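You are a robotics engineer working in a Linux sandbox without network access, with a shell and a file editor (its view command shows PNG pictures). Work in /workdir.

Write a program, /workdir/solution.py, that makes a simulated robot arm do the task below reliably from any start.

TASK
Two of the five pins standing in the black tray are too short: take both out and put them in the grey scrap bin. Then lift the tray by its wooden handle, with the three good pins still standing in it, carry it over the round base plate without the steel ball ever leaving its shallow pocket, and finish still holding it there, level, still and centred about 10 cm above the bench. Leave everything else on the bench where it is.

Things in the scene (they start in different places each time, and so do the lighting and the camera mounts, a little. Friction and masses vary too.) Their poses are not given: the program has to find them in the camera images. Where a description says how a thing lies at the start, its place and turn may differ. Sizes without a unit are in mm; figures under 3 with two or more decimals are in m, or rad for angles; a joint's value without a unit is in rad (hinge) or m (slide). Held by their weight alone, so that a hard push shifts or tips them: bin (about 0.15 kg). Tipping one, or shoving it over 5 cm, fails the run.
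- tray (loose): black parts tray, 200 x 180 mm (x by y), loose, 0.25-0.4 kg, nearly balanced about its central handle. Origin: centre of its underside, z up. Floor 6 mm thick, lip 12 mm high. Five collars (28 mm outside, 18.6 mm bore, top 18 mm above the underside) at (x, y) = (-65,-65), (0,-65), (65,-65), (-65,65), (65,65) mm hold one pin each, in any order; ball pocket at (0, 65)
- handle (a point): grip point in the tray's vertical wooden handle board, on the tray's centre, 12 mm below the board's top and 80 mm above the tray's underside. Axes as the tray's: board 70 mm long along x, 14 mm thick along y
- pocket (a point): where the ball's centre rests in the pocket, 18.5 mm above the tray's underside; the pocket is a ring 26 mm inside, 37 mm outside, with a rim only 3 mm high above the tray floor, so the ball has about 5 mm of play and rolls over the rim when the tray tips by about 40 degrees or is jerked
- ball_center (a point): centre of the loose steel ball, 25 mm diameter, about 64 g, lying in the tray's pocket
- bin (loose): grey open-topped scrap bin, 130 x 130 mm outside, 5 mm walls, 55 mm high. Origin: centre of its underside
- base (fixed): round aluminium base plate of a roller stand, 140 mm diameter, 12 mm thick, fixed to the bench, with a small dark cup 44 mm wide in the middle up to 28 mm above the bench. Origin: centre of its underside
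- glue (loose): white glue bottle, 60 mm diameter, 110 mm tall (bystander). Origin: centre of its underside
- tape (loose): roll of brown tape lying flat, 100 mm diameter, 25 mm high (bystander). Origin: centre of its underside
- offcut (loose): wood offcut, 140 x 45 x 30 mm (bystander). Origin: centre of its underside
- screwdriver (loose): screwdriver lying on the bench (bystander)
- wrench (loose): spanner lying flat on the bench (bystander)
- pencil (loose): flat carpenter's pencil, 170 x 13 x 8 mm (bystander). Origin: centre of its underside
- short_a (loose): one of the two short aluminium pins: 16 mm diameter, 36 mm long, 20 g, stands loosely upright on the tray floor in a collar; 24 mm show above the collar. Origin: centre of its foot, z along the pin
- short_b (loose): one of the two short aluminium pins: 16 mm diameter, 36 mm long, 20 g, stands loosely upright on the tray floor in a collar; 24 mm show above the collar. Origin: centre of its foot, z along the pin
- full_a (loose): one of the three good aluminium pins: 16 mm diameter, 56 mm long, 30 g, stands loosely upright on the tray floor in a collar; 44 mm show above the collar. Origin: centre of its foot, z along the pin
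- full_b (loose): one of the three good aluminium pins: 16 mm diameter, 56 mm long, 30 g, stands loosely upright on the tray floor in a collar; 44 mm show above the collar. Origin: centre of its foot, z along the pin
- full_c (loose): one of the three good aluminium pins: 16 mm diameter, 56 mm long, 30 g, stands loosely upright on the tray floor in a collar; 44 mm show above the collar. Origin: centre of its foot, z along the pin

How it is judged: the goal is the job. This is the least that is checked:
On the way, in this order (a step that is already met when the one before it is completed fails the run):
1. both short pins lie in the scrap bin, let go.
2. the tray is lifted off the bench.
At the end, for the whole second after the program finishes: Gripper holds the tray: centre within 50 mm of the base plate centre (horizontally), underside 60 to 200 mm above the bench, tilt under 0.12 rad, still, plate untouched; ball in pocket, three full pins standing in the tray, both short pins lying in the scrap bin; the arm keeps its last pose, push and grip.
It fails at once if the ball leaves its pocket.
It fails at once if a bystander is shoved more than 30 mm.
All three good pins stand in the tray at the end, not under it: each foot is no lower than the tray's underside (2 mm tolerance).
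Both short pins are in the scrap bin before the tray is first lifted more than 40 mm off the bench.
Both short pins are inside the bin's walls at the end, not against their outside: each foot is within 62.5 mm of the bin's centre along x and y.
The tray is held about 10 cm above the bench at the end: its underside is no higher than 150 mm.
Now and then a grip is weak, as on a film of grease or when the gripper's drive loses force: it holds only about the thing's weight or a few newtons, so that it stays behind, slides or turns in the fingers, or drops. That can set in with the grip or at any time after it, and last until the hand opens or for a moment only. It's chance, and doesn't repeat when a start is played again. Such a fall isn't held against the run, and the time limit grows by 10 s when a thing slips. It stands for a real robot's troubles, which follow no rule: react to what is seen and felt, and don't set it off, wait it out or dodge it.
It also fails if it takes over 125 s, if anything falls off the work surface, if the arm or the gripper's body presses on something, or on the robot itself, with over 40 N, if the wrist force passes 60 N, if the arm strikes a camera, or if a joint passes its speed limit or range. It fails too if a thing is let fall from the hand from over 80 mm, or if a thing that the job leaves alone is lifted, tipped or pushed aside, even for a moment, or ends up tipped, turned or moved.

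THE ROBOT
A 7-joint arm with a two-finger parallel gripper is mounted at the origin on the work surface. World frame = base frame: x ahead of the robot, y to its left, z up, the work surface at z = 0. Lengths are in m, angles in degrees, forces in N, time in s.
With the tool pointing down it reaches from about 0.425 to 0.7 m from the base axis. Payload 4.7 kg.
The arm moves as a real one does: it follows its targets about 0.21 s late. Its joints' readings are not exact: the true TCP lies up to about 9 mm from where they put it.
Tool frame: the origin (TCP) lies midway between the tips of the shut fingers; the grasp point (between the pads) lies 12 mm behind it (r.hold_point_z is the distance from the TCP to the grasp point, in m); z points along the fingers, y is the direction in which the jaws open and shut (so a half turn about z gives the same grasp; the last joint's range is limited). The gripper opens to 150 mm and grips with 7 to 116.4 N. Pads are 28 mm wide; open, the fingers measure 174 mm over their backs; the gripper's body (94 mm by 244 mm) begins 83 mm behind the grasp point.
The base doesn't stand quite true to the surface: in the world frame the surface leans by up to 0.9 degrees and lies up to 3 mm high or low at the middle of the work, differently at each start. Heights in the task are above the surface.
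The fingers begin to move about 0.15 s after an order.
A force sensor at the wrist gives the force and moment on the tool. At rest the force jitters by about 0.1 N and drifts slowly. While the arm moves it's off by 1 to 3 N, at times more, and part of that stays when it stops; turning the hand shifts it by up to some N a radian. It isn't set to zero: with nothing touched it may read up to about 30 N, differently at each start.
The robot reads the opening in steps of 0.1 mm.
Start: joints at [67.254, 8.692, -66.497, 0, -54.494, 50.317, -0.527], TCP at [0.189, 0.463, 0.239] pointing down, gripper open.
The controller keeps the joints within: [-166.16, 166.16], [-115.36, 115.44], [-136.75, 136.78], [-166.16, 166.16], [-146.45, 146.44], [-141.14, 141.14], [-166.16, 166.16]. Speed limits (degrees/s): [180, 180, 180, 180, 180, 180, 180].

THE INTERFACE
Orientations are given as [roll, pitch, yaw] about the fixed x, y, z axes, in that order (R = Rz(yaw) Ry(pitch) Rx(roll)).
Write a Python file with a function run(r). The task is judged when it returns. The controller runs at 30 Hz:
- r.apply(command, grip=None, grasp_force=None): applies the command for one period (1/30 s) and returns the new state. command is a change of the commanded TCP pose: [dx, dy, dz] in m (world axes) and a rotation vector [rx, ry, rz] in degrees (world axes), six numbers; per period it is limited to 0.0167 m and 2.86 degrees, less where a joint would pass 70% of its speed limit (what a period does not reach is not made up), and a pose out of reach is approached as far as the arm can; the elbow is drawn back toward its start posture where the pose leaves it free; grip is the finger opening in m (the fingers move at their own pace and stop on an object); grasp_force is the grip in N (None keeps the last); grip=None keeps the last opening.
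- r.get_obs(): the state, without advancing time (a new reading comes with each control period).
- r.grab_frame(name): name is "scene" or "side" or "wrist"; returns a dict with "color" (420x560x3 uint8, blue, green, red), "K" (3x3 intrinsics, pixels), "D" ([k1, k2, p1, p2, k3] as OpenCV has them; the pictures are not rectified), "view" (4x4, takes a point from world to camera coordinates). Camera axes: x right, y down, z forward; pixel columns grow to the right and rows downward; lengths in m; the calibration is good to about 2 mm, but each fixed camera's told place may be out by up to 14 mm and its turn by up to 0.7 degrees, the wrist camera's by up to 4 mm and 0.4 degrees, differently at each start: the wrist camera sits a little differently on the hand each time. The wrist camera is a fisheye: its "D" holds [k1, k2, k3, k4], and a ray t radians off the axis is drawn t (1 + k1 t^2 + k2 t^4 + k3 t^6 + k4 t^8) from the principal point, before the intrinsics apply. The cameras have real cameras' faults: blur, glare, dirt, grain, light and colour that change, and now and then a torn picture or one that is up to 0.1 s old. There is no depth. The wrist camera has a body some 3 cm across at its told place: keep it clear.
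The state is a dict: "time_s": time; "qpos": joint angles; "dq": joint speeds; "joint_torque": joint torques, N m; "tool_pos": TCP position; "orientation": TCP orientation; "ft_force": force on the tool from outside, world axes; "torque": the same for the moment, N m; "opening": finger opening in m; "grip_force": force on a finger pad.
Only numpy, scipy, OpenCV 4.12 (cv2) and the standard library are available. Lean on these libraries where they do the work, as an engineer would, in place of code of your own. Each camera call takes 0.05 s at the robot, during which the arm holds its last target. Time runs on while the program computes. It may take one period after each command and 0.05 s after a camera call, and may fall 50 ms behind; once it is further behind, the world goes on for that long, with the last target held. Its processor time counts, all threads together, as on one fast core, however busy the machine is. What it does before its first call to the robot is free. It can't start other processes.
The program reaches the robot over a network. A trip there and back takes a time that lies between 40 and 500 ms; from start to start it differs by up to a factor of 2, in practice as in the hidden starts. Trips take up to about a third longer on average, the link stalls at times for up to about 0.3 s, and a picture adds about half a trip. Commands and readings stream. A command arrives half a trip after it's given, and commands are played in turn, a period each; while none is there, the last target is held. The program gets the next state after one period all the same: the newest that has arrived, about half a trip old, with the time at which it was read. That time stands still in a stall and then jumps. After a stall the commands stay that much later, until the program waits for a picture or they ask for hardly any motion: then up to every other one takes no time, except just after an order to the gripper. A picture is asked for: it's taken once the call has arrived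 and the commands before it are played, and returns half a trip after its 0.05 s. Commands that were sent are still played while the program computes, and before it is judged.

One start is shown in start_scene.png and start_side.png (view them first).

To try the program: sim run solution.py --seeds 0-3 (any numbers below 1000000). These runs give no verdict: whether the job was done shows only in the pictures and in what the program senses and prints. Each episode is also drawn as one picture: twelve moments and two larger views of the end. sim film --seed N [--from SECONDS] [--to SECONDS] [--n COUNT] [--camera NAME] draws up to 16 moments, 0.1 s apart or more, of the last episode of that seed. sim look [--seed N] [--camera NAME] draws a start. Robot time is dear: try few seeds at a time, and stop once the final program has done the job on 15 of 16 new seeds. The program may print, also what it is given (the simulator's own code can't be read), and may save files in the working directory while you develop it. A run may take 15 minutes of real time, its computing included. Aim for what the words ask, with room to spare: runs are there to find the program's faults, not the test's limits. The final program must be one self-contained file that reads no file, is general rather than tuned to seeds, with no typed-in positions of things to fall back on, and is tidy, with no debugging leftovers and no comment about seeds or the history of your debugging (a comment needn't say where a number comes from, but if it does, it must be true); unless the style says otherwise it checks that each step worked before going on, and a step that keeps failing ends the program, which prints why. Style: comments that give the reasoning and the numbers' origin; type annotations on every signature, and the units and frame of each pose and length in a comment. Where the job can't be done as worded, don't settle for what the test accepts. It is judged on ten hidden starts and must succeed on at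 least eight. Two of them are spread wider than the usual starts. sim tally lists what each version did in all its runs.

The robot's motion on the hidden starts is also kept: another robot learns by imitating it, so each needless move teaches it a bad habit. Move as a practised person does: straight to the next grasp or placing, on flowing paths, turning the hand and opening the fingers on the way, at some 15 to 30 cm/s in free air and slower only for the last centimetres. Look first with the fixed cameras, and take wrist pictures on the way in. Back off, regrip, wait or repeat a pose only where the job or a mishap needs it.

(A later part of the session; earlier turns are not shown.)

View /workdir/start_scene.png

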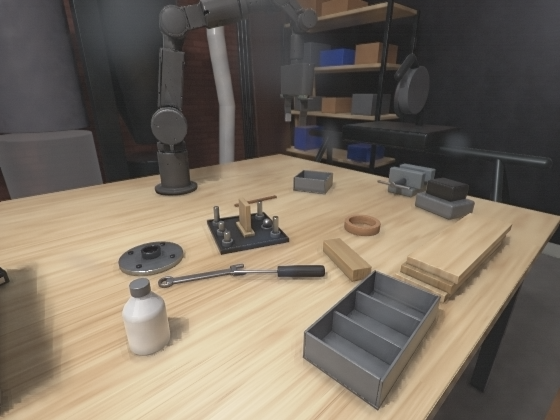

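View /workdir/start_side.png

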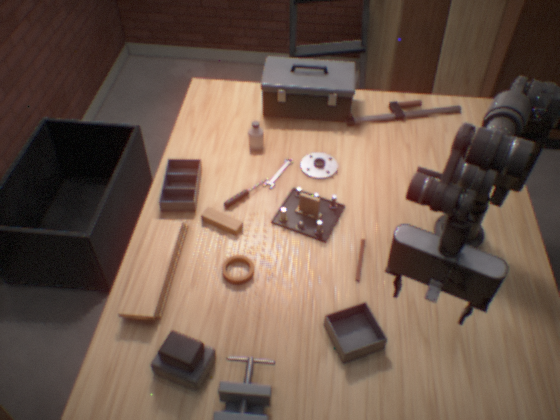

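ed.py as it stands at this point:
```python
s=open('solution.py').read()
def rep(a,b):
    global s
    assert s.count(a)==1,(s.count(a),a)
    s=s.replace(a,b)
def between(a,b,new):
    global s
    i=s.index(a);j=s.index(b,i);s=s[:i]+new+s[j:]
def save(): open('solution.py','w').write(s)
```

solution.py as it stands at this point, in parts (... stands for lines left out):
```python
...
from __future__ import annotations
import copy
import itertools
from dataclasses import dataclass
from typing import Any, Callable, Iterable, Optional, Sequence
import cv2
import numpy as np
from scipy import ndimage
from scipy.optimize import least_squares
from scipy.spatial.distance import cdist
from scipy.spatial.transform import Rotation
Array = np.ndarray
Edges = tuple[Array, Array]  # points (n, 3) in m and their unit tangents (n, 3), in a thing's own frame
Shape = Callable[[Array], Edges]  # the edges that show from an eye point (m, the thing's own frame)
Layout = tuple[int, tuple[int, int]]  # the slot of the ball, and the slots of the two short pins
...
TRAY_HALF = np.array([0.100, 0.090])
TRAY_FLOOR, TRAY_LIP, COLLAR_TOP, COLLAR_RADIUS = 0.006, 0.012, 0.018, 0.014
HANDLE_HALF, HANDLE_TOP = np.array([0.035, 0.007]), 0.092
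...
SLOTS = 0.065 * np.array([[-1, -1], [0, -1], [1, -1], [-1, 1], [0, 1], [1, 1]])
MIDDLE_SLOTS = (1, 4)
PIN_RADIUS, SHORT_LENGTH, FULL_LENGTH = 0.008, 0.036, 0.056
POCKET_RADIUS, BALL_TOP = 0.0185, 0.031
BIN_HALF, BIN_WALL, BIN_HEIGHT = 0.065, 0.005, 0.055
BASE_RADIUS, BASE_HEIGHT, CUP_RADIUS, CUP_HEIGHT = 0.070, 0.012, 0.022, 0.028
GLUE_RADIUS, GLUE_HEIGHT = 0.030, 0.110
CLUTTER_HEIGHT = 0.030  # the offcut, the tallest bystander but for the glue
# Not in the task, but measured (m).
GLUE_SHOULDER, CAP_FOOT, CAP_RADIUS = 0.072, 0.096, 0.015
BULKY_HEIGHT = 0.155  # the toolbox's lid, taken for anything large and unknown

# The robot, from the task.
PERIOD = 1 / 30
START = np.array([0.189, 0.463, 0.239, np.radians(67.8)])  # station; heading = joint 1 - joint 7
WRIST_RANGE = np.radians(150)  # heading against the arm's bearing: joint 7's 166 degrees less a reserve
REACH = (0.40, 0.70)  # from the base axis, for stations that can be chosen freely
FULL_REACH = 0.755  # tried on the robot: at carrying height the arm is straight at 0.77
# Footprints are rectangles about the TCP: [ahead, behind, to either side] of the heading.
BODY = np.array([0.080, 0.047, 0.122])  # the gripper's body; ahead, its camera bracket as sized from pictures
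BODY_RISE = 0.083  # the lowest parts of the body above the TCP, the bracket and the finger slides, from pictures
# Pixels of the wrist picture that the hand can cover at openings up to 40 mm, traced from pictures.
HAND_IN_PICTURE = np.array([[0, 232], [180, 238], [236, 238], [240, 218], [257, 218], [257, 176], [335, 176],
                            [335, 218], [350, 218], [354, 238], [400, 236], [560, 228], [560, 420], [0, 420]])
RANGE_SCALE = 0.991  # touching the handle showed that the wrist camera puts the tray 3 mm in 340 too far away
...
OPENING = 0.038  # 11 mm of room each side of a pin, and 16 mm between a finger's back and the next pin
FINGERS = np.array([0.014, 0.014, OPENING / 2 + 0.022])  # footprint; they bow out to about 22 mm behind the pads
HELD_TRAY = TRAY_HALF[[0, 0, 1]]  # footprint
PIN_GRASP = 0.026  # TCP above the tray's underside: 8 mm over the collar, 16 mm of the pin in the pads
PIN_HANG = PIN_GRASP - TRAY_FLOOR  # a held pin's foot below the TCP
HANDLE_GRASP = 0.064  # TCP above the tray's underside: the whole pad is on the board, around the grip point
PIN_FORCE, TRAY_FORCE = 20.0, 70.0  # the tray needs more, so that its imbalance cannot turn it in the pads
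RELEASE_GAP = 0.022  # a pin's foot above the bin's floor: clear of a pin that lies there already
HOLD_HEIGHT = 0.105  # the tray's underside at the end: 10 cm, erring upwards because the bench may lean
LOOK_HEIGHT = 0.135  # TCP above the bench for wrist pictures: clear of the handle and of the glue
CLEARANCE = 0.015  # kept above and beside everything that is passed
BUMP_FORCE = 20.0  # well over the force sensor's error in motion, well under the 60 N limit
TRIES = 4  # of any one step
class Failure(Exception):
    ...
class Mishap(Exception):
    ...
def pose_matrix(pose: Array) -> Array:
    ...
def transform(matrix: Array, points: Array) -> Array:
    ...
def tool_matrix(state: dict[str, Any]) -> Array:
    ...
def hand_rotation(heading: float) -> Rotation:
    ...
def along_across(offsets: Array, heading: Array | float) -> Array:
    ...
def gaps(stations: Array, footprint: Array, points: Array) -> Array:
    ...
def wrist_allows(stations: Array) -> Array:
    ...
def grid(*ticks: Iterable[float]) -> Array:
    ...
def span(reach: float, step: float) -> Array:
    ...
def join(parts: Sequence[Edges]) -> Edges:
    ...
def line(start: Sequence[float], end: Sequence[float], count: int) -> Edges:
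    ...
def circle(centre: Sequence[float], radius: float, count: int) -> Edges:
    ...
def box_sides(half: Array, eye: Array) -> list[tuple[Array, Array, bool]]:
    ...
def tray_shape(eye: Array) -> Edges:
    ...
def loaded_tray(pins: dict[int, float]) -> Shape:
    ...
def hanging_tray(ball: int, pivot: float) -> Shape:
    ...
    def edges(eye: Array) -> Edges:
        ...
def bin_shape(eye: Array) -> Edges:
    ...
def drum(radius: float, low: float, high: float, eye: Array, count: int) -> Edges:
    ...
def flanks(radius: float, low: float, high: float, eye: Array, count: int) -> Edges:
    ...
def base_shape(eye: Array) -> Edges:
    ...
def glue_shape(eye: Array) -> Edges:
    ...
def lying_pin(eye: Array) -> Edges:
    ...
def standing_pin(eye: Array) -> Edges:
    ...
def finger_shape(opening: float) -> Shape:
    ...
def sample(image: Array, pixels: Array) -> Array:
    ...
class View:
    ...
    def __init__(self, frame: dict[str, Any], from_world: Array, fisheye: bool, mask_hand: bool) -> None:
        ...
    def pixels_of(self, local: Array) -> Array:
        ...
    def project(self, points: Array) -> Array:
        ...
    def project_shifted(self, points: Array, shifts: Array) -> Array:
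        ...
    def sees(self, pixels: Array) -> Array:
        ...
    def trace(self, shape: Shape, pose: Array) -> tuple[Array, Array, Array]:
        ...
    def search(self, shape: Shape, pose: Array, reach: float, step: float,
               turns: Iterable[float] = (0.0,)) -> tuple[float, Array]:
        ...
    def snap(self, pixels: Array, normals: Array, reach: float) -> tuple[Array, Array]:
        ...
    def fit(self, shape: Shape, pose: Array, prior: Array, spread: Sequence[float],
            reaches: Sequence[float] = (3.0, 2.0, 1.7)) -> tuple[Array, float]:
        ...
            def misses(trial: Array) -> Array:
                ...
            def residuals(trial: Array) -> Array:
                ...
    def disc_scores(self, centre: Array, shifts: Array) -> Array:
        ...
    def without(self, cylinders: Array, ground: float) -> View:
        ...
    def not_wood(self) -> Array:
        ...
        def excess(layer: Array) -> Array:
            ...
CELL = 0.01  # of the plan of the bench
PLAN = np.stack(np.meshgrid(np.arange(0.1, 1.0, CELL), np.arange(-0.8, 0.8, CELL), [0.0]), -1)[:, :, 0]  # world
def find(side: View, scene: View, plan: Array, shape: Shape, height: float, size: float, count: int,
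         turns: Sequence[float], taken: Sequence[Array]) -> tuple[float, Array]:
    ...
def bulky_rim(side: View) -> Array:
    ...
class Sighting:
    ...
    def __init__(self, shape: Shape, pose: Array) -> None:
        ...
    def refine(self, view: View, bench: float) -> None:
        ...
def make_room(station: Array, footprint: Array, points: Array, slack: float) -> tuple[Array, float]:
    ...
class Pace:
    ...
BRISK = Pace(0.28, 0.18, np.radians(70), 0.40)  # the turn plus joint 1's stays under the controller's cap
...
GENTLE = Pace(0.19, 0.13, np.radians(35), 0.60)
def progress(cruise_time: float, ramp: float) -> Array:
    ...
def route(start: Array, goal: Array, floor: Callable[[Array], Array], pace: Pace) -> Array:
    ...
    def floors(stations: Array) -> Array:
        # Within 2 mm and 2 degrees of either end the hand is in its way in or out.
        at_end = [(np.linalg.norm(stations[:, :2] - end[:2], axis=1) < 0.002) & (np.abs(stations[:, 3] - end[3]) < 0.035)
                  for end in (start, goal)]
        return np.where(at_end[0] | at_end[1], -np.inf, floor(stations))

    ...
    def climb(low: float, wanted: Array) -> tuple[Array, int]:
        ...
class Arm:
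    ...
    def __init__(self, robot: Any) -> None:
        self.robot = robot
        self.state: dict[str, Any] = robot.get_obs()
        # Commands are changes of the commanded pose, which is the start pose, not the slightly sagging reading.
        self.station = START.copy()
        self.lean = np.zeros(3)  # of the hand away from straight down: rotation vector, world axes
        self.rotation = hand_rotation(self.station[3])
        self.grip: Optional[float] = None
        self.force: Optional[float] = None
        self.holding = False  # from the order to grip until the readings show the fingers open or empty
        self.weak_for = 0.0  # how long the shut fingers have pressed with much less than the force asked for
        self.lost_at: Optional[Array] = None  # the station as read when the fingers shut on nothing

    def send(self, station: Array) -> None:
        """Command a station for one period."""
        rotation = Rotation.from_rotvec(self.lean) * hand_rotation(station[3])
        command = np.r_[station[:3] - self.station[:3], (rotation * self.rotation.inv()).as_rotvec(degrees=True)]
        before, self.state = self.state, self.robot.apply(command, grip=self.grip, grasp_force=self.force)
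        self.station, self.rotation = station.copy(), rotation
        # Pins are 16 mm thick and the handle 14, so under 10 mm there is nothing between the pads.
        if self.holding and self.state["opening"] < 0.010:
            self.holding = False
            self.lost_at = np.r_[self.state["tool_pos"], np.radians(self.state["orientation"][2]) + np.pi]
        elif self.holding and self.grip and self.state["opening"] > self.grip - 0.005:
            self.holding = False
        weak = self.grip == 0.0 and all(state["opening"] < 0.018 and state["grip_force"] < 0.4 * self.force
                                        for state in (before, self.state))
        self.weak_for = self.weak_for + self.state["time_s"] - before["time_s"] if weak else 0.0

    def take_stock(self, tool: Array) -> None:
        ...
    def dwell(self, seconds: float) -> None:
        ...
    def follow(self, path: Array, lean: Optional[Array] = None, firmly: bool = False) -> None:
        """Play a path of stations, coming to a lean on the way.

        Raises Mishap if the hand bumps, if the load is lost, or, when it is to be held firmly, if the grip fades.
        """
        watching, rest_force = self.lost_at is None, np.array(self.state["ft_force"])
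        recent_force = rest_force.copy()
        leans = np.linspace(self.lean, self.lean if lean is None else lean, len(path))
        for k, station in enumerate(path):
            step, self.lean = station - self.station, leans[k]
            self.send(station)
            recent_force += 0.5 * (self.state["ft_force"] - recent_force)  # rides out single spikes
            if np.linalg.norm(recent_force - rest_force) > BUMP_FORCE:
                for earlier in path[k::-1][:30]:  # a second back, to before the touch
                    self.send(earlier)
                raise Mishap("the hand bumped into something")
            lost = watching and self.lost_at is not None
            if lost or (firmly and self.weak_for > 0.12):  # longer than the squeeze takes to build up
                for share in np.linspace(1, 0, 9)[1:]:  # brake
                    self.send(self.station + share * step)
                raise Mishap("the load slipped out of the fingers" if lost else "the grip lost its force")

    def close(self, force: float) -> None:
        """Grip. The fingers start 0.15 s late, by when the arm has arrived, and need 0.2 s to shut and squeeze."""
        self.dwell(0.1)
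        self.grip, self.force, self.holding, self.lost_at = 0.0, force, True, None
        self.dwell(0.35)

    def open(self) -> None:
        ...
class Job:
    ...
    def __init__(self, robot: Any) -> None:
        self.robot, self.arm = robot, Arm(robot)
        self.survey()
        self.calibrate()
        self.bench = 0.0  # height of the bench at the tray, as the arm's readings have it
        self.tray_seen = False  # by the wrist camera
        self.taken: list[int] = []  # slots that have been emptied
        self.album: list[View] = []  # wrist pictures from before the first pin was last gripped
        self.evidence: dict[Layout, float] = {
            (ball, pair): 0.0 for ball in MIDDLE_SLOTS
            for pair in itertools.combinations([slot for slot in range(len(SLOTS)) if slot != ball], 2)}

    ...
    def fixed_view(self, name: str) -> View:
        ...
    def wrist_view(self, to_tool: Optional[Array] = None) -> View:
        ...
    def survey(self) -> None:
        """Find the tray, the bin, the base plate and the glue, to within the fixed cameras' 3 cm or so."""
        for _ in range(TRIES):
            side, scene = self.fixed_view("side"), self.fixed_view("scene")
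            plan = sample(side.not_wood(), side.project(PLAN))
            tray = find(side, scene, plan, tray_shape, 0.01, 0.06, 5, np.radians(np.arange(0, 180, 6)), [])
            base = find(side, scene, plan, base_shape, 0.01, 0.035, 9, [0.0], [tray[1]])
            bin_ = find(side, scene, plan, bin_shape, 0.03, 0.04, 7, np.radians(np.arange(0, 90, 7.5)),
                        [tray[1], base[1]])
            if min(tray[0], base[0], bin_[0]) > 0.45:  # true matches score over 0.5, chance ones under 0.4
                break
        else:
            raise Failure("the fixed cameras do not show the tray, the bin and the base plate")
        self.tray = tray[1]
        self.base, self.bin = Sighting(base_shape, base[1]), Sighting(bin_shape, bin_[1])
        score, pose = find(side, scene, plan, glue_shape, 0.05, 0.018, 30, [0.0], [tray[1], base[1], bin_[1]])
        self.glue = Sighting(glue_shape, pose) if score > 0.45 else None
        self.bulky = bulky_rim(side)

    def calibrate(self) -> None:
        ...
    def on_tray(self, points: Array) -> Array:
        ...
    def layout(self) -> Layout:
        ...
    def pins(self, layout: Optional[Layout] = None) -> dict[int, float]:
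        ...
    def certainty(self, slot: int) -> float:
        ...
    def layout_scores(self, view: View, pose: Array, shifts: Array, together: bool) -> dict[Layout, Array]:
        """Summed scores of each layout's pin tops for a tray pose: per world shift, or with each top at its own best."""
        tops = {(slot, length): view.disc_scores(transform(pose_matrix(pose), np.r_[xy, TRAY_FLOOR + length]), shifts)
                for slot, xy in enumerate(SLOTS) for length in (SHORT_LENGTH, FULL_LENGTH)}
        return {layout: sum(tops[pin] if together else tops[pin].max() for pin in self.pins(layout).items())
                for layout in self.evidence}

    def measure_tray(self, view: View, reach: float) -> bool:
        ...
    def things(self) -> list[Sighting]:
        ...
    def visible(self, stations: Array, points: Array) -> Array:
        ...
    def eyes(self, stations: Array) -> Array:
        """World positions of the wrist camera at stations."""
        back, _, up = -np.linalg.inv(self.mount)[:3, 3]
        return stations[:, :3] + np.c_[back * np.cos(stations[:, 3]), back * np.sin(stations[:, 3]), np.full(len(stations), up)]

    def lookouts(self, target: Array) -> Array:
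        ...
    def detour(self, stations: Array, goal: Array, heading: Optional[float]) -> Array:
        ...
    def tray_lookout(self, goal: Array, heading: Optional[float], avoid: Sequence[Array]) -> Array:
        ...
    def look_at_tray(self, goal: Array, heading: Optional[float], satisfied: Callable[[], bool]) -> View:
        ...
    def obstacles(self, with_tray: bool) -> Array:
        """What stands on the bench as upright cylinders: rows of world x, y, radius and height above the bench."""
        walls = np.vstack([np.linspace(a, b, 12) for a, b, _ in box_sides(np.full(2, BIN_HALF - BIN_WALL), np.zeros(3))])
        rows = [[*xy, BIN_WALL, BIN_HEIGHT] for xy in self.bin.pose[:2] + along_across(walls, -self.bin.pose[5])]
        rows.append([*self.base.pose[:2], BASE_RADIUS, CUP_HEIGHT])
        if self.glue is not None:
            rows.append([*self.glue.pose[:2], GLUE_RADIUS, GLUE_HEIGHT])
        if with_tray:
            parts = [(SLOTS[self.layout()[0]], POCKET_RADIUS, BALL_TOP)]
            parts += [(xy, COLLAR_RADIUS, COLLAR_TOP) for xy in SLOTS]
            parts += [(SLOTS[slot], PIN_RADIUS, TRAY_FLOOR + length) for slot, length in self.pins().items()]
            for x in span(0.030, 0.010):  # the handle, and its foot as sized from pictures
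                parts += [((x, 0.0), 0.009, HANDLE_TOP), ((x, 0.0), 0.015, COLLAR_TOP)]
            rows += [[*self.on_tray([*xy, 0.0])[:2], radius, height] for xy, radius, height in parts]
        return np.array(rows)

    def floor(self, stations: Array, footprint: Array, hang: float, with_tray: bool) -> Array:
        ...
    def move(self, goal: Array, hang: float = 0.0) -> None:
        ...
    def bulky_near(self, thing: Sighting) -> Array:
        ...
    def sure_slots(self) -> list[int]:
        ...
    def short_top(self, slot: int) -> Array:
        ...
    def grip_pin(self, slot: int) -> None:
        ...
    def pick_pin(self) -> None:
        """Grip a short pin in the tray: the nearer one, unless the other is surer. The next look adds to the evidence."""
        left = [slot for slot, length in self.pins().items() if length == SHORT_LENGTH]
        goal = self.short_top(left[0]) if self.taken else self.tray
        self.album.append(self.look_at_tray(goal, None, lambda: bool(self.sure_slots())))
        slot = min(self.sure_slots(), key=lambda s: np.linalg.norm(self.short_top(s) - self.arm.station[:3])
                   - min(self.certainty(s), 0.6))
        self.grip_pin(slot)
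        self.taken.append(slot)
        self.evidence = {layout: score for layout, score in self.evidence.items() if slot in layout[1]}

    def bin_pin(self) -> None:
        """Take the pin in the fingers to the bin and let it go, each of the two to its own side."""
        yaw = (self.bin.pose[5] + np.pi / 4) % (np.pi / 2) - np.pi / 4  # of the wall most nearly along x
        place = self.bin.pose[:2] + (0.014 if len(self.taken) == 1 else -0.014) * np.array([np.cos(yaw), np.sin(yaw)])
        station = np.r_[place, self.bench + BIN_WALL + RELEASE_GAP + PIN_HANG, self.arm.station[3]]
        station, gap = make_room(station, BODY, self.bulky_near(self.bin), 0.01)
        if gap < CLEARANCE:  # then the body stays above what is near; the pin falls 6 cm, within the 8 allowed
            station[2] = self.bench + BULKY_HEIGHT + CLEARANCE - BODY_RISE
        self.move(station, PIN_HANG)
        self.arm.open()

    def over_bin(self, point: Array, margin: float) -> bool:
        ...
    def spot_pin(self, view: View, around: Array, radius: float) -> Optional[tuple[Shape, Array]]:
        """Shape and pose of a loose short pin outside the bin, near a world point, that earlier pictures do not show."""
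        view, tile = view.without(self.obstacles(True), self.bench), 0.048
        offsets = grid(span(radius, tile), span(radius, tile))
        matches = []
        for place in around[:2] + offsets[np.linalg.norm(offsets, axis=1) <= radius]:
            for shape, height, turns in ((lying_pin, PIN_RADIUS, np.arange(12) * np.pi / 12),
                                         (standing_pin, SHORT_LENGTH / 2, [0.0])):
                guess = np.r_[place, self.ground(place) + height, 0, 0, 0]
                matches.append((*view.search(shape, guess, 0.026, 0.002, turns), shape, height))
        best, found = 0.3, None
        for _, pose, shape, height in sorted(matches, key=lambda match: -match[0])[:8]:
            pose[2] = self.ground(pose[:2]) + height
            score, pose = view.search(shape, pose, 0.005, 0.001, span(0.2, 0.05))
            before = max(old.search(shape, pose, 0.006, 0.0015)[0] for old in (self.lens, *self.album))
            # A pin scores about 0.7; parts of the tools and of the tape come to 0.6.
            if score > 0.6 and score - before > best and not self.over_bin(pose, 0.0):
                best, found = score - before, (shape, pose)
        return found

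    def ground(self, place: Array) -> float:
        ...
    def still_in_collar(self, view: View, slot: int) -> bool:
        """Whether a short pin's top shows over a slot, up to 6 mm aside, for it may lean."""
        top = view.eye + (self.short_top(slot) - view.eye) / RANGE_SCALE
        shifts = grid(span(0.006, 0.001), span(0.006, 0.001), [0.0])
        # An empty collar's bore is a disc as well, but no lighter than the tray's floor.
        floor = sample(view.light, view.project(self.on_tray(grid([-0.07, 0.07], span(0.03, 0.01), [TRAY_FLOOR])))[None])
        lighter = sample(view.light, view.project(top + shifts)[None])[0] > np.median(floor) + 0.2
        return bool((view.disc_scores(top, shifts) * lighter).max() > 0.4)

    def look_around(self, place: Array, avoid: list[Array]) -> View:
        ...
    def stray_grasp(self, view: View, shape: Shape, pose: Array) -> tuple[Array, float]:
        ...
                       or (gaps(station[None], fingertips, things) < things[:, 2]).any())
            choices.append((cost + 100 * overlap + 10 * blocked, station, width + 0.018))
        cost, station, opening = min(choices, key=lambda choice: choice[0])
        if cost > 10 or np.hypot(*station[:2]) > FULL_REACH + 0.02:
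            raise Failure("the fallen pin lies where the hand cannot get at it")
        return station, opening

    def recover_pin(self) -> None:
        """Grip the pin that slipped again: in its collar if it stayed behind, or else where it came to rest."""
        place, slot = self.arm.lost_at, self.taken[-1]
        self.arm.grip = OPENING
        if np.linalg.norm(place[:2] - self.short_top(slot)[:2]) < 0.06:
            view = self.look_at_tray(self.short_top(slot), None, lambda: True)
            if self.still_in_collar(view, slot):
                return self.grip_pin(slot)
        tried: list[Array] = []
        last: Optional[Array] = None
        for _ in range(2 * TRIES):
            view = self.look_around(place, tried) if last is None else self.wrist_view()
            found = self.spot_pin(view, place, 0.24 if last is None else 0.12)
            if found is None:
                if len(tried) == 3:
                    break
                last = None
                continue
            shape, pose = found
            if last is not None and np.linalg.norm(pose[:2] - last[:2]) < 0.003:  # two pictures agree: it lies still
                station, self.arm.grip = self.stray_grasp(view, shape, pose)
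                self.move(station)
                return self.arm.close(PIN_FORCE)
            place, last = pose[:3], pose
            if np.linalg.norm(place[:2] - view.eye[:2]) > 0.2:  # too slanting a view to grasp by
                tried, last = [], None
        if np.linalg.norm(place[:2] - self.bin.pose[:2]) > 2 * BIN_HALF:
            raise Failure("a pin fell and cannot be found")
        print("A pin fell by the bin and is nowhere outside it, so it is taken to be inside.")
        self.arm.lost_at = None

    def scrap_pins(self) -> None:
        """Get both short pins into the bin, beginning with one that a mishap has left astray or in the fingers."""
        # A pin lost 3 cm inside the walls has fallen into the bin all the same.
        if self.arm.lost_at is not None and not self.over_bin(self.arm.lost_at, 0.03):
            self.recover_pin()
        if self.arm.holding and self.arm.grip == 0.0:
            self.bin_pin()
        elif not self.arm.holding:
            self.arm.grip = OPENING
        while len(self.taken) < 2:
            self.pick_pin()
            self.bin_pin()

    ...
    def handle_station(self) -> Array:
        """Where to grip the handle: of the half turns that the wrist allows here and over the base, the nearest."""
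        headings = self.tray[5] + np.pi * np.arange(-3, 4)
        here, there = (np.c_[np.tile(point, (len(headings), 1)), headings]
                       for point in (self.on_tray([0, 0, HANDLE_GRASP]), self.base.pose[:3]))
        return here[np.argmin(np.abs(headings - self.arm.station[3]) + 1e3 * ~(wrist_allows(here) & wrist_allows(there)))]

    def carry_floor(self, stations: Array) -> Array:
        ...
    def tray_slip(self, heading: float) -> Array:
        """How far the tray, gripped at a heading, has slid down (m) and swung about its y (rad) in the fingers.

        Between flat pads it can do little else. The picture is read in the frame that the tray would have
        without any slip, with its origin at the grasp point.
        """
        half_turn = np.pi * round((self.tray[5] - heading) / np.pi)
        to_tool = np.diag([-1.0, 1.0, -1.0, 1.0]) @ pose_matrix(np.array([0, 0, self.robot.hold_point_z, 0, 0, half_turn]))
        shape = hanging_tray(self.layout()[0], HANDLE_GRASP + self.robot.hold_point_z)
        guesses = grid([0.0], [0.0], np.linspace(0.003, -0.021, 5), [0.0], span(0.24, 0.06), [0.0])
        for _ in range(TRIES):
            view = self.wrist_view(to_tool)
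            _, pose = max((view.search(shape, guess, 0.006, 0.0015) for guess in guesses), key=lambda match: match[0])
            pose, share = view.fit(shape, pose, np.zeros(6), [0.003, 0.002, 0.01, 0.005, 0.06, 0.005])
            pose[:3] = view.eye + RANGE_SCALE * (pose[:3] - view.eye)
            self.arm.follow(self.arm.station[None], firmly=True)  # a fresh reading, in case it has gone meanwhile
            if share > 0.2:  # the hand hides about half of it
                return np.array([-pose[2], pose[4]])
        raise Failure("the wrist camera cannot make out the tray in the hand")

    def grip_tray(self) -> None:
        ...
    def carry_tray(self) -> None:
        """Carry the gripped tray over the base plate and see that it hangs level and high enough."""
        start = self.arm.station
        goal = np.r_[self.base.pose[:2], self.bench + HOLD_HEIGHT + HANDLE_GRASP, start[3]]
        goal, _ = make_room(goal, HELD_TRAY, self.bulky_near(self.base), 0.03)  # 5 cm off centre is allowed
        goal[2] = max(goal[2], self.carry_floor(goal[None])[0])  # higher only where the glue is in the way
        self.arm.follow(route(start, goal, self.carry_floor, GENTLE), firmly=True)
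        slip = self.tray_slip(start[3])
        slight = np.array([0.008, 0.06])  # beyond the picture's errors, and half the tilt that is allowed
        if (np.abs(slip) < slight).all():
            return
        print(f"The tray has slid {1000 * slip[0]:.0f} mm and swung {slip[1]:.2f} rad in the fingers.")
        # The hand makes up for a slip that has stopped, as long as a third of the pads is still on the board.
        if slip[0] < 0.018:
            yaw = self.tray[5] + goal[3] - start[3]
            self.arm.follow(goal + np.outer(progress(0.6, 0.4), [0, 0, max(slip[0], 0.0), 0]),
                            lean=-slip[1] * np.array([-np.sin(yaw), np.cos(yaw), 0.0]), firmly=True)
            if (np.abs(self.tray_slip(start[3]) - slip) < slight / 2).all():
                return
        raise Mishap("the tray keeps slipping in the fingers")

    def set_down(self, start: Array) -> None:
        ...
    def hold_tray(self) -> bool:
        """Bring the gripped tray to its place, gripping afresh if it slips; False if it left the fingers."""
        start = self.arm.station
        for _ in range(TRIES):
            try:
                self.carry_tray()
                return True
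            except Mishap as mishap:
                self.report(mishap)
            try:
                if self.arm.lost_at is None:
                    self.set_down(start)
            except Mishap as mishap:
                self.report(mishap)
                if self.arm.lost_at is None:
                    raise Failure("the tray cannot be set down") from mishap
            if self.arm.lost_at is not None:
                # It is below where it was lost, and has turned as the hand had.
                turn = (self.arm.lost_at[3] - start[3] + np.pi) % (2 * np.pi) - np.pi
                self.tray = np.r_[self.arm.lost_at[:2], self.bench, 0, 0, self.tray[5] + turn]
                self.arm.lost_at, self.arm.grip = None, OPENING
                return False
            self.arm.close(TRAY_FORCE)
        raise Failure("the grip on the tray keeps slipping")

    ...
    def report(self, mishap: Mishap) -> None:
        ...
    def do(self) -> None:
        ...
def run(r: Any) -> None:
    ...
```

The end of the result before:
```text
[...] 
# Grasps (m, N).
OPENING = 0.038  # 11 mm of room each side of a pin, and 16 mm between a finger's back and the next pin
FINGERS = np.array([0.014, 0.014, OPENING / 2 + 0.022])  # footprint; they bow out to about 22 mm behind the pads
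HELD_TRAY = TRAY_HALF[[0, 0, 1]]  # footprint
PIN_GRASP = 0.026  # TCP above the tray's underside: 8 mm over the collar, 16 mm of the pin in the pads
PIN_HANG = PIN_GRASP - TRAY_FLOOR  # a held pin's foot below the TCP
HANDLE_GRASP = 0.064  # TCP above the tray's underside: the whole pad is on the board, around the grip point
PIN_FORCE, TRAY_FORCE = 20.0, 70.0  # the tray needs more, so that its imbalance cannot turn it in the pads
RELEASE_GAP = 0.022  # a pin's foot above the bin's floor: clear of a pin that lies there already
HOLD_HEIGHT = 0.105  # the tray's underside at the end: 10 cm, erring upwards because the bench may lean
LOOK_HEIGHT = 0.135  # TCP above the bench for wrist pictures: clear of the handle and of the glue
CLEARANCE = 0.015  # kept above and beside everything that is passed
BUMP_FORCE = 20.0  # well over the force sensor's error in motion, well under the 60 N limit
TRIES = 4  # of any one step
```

```bash
cd /workdir; python - <<'E'
from ed import *
rep('''shut on nothing
''','''shut on nothing
        self.loss_is_news = False  # until a move has been broken off for it
''')
rep('''            self.holding = False
            self.lost_at = np.r_''','''            self.holding, self.loss_is_news = False, True
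            self.lost_at = np.r_''')
rep('''self.grip - 0.005:
            self.holding = False
''','''self.grip - 0.005:
            self.holding, self.grip = False, OPENING
''')
rep('''        watching, rest_force = self.lost_at is None, np.array(self.state["ft_force"])
''','''        rest_force = np.array(self.state["ft_force"])
''')
between("            lost = watching and","    def close(",'''            if self.loss_is_news or (firmly and self.weak_for > 0.12):  # longer than the squeeze takes to build up
                for share in np.linspace(1, 0, 9)[1:]:  # brake
                    self.send(self.station + share * step)
                lost, self.loss_is_news = self.loss_is_news, False
                raise Mishap("the load slipped out of the fingers" if lost else "the grip lost its force")

''')
rep('''                self.arm.lost_at, self.arm.grip = None, OPENING
''','''                self.arm.lost_at, self.arm.loss_is_news, self.arm.grip = None, False, OPENING
''')
rep('''the pin falls 6 cm, within the 8 allowed
            station[2] = self.bench + BULKY_HEIGHT + CLEARANCE - BODY_RISE''','''the pin falls 55 mm, of the 80 allowed
            station[2] = self.bench + BULKY_HEIGHT + CLEARANCE / 2 - BODY_RISE''')
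rep("self.arm.follow(goal + np.outer(progress(0.6","self.arm.follow(self.arm.station + np.outer(progress(0.6")
between("    def recover_pin","    def scrap_pins",'''    def fetch_stray(self, place: Array) -> bool:
        """Find and grip a pin that fell near a world point; False if it shows from none of three sides."""
        tried: list[Array] = []
        last: Optional[Array] = None  # its pose in the picture before, from the same station
        for _ in range(3 * TRIES):
            view = self.look_around(place, tried) if last is None else self.wrist_view()
            found = self.spot_pin(view, place, 0.24 if last is None else 0.12)
            if found is None:
                if len(tried) == 3:
                    return False
                last = None
                continue
            shape, pose = found
            if last is not None and np.linalg.norm(pose[:2] - last[:2]) < 0.003:  # two pictures agree: it lies still
                station, self.arm.grip = self.stray_grasp(view, shape, pose)
                self.move(station)
                self.arm.close(PIN_FORCE)
                return True
            place, last = pose[:3], pose
            if np.linalg.norm(place[:2] - view.eye[:2]) > 0.2:  # too slanting a view to grasp by
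                tried, last = [], None
        raise Failure("the fallen pin does not come to rest in view")

    def recover_pin(self) -> None:
        """Grip the pin that slipped again: in its collar if it stayed behind, or else where it came to rest."""
        place, slot = self.arm.lost_at[:3], self.taken[-1]
        self.arm.grip = OPENING
        if np.linalg.norm(place[:2] - self.short_top(slot)[:2]) < 0.06:
            view = self.look_at_tray(self.short_top(slot), None, lambda: True)
            if self.still_in_collar(view, slot):
                self.grip_pin(slot)
                return
        if not self.fetch_stray(place):
            if np.linalg.norm(place[:2] - self.bin.pose[:2]) > 2 * BIN_HALF:
                raise Failure("a pin fell and cannot be found")
            print("A pin fell by the bin and is nowhere outside it, so it is taken to be inside.")
            self.arm.lost_at = None

''')
rep("# true matches score over 0.5, chance ones under 0.4","# a true match scores about 0.55 to 0.9")
rep("# wrist pictures from before the first pin was last gripped","# the wrist pictures taken before each pin was gripped")
rep("# The robot, from the task.","# The robot (m, rad); from the task unless noted.")
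rep("REACH = (0.40, 0.70)  # from the base axis, for stations that can be chosen freely","REACH = (0.40, 0.70)  # from the base axis, for stations that are free to choose; tried inwards to 0.35")
rep("# Not in the task, but measured (m).","# Not in the task (m): the bottle's shape as judged from pictures, and the toolbox's height as found by touch.")
rep("# the toolbox's lid, taken for anything","# taken for anything")
rep('''        at_end = [(np.linalg.norm(stations[:, :2] - end[:2], axis=1) < 0.002) & (np.abs(stations[:, 3] - end[3]) < 0.035)
                  for end in (start, goal)]''','''        at_end = [(np.linalg.norm(stations[:, :2] - end[:2], axis=1) < 0.002)
                  & (np.abs(stations[:, 3] - end[3]) < 0.035) for end in (start, goal)]''')
rep("Summed scores of each layout's pin tops for a tray pose: per world shift, or with each top at its own best.","Each layout's summed pin-top scores for a tray pose: per world shift, or with each top at its best.")
rep('''        back, _, up = -np.linalg.inv(self.mount)[:3, 3]
        return stations[:, :3] + np.c_[back * np.cos(stations[:, 3]), back * np.sin(stations[:, 3]), np.full(len(stations), up)]''','''        ahead, _, up = -np.linalg.inv(self.mount)[:3, 3]
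        headings = stations[:, 3]
        return stations[:, :3] + np.c_[ahead * np.cos(headings), ahead * np.sin(headings), np.full(len(stations), up)]''')
rep('''        walls = np.vstack([np.linspace(a, b, 12) for a, b, _ in box_sides(np.full(2, BIN_HALF - BIN_WALL), np.zeros(3))])''','''        sides = box_sides(np.full(2, BIN_HALF - BIN_WALL), np.zeros(3))
        walls = np.vstack([np.linspace(a, b, 12) for a, b, _ in sides])''')
rep("the nearer one, unless the other is surer. The next look adds to the evidence.","the nearer one, unless the other is surer; the next look adds evidence.")
rep("Shape and pose of a loose short pin outside the bin, near a world point, that earlier pictures do not show.","Shape and pose of a loose short pin near a world point: one outside the bin and in no earlier picture.")
rep('''        floor = sample(view.light, view.project(self.on_tray(grid([-0.07, 0.07], span(0.03, 0.01), [TRAY_FLOOR])))[None])''','''        bare_floor = self.on_tray(grid([-0.07, 0.07], span(0.03, 0.01), [TRAY_FLOOR]))
        floor = sample(view.light, view.project(bare_floor)[None])''')
rep('''        return here[np.argmin(np.abs(headings - self.arm.station[3]) + 1e3 * ~(wrist_allows(here) & wrist_allows(there)))]''','''        allowed = wrist_allows(here) & wrist_allows(there)
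        return here[np.argmin(np.abs(headings - self.arm.station[3]) + 1e3 * ~allowed)]''')
rep('''        to_tool = np.diag([-1.0, 1.0, -1.0, 1.0]) @ pose_matrix(np.array([0, 0, self.robot.hold_point_z, 0, 0, half_turn]))
        shape = hanging_tray(self.layout()[0], HANDLE_GRASP + self.robot.hold_point_z)''','''        rise = self.robot.hold_point_z
        to_tool = np.diag([-1.0, 1.0, -1.0, 1.0]) @ pose_matrix(np.array([0, 0, rise, 0, 0, half_turn]))
        shape = hanging_tray(self.layout()[0], HANDLE_GRASP + rise)''')
import ed
ed.s=ed.s.replace("self.lens","self.start_view")
rep('''        pixels = self.start_view.pixels_of(transform(self.mount, np.dstack([-flat[..., 0], flat[..., 1], -offsets[..., 2]])))''','''        in_tool = np.dstack([-flat[..., 0], flat[..., 1], -offsets[..., 2]])
        pixels = self.start_view.pixels_of(transform(self.mount, in_tool))''')
save()
E
awk 'length>120{print FILENAME":"FNR": "length}' solution.py; sim run solution.py --seeds 100-107
```

```text
seed 100: ran (26.57 s, 0.23 s of it while the program computed)
  peaks (forces smoothed over 0.04 s; joint_speed as a share of its limit): {'wrist_N': 6.52, 'joint_speed': 0.27}
  printed:
    Done: the short pins are in the bin and the tray is held over the base plate.
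seed 101: ran (23.86 s, 0.23 s of it while the program computed)
  peaks (forces smoothed over 0.04 s; joint_speed as a share of its limit): {'wrist_N': 7.08, 'joint_speed': 0.37}
  printed:
    Done: the short pins are in the bin and the tray is held over the base plate.
seed 102: ran (22.95 s, 0.17 s of it while the program computed)
  peaks (forces smoothed over 0.04 s; joint_speed as a share of its limit): {'wrist_N': 7.17, 'joint_speed': 0.32}
  printed:
    Done: the short pins are in the bin and the tray is held over the base plate.
seed 103: ran (24.14 s, 0.18 s of it while the program computed)
  peaks (forces smoothed over 0.04 s; joint_speed as a share of its limit): {'wrist_N': 7.45, 'joint_speed': 0.22}
  printed:
    Done: the short pins are in the bin and the tray is held over the base plate.
seed 104: ran (28.52 s, 0.17 s of it while the program computed)
  peaks (forces smoothed over 0.04 s; joint_speed as a share of its limit): {'wrist_N': 8.64, 'joint_speed': 0.33}
  printed:
    Done: the short pins are in the bin and the tray is held over the base plate.
seed 105: ran (23.72 s, 0.17 s of it while the program computed)
  peaks (forces smoothed over 0.04 s; joint_speed as a share of its limit): {'wrist_N': 7.62, 'joint_speed': 0.46}
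  printed:
    Done: the short pins are in the bin and the tray is held over the base plate.
seed 106: ran (27.39 s, 0.22 s of it while the program computed)
  peaks (forces smoothed over 0.04 s; joint_speed as a share of its limit): {'wrist_N': 6.6, 'joint_speed': 0.26}
  printed:
    Done: the short pins are in the bin and the tray is held over the base plate.
seed 107: ran (22.48 s, 0.18 s of it while the program computed)
  peaks (forces smoothed over 0.04 s; joint_speed as a share of its limit): {'wrist_N': 7.43, 'joint_speed': 0.3}
  printed:
    Done: the short pins are in the bin and the tray is held over the base plate.
seed 100 drawn, picture: /workdir/pics/film_55_100.png
seed 101 drawn, picture: /workdir/pics/film_55_101.png
seed 102 drawn, picture: /workdir/pics/film_55_102.png
seed 103 drawn, picture: /workdir/pics/film_55_103.png
seed 104 drawn, picture: /workdir/pics/film_55_104.png
seed 105 drawn, picture: /workdir/pics/film_55_105.png
seed 106 drawn, picture: /workdir/pics/film_55_106.png
seed 107 drawn, picture: /workdir/pics/film_55_107.png
8 run
```

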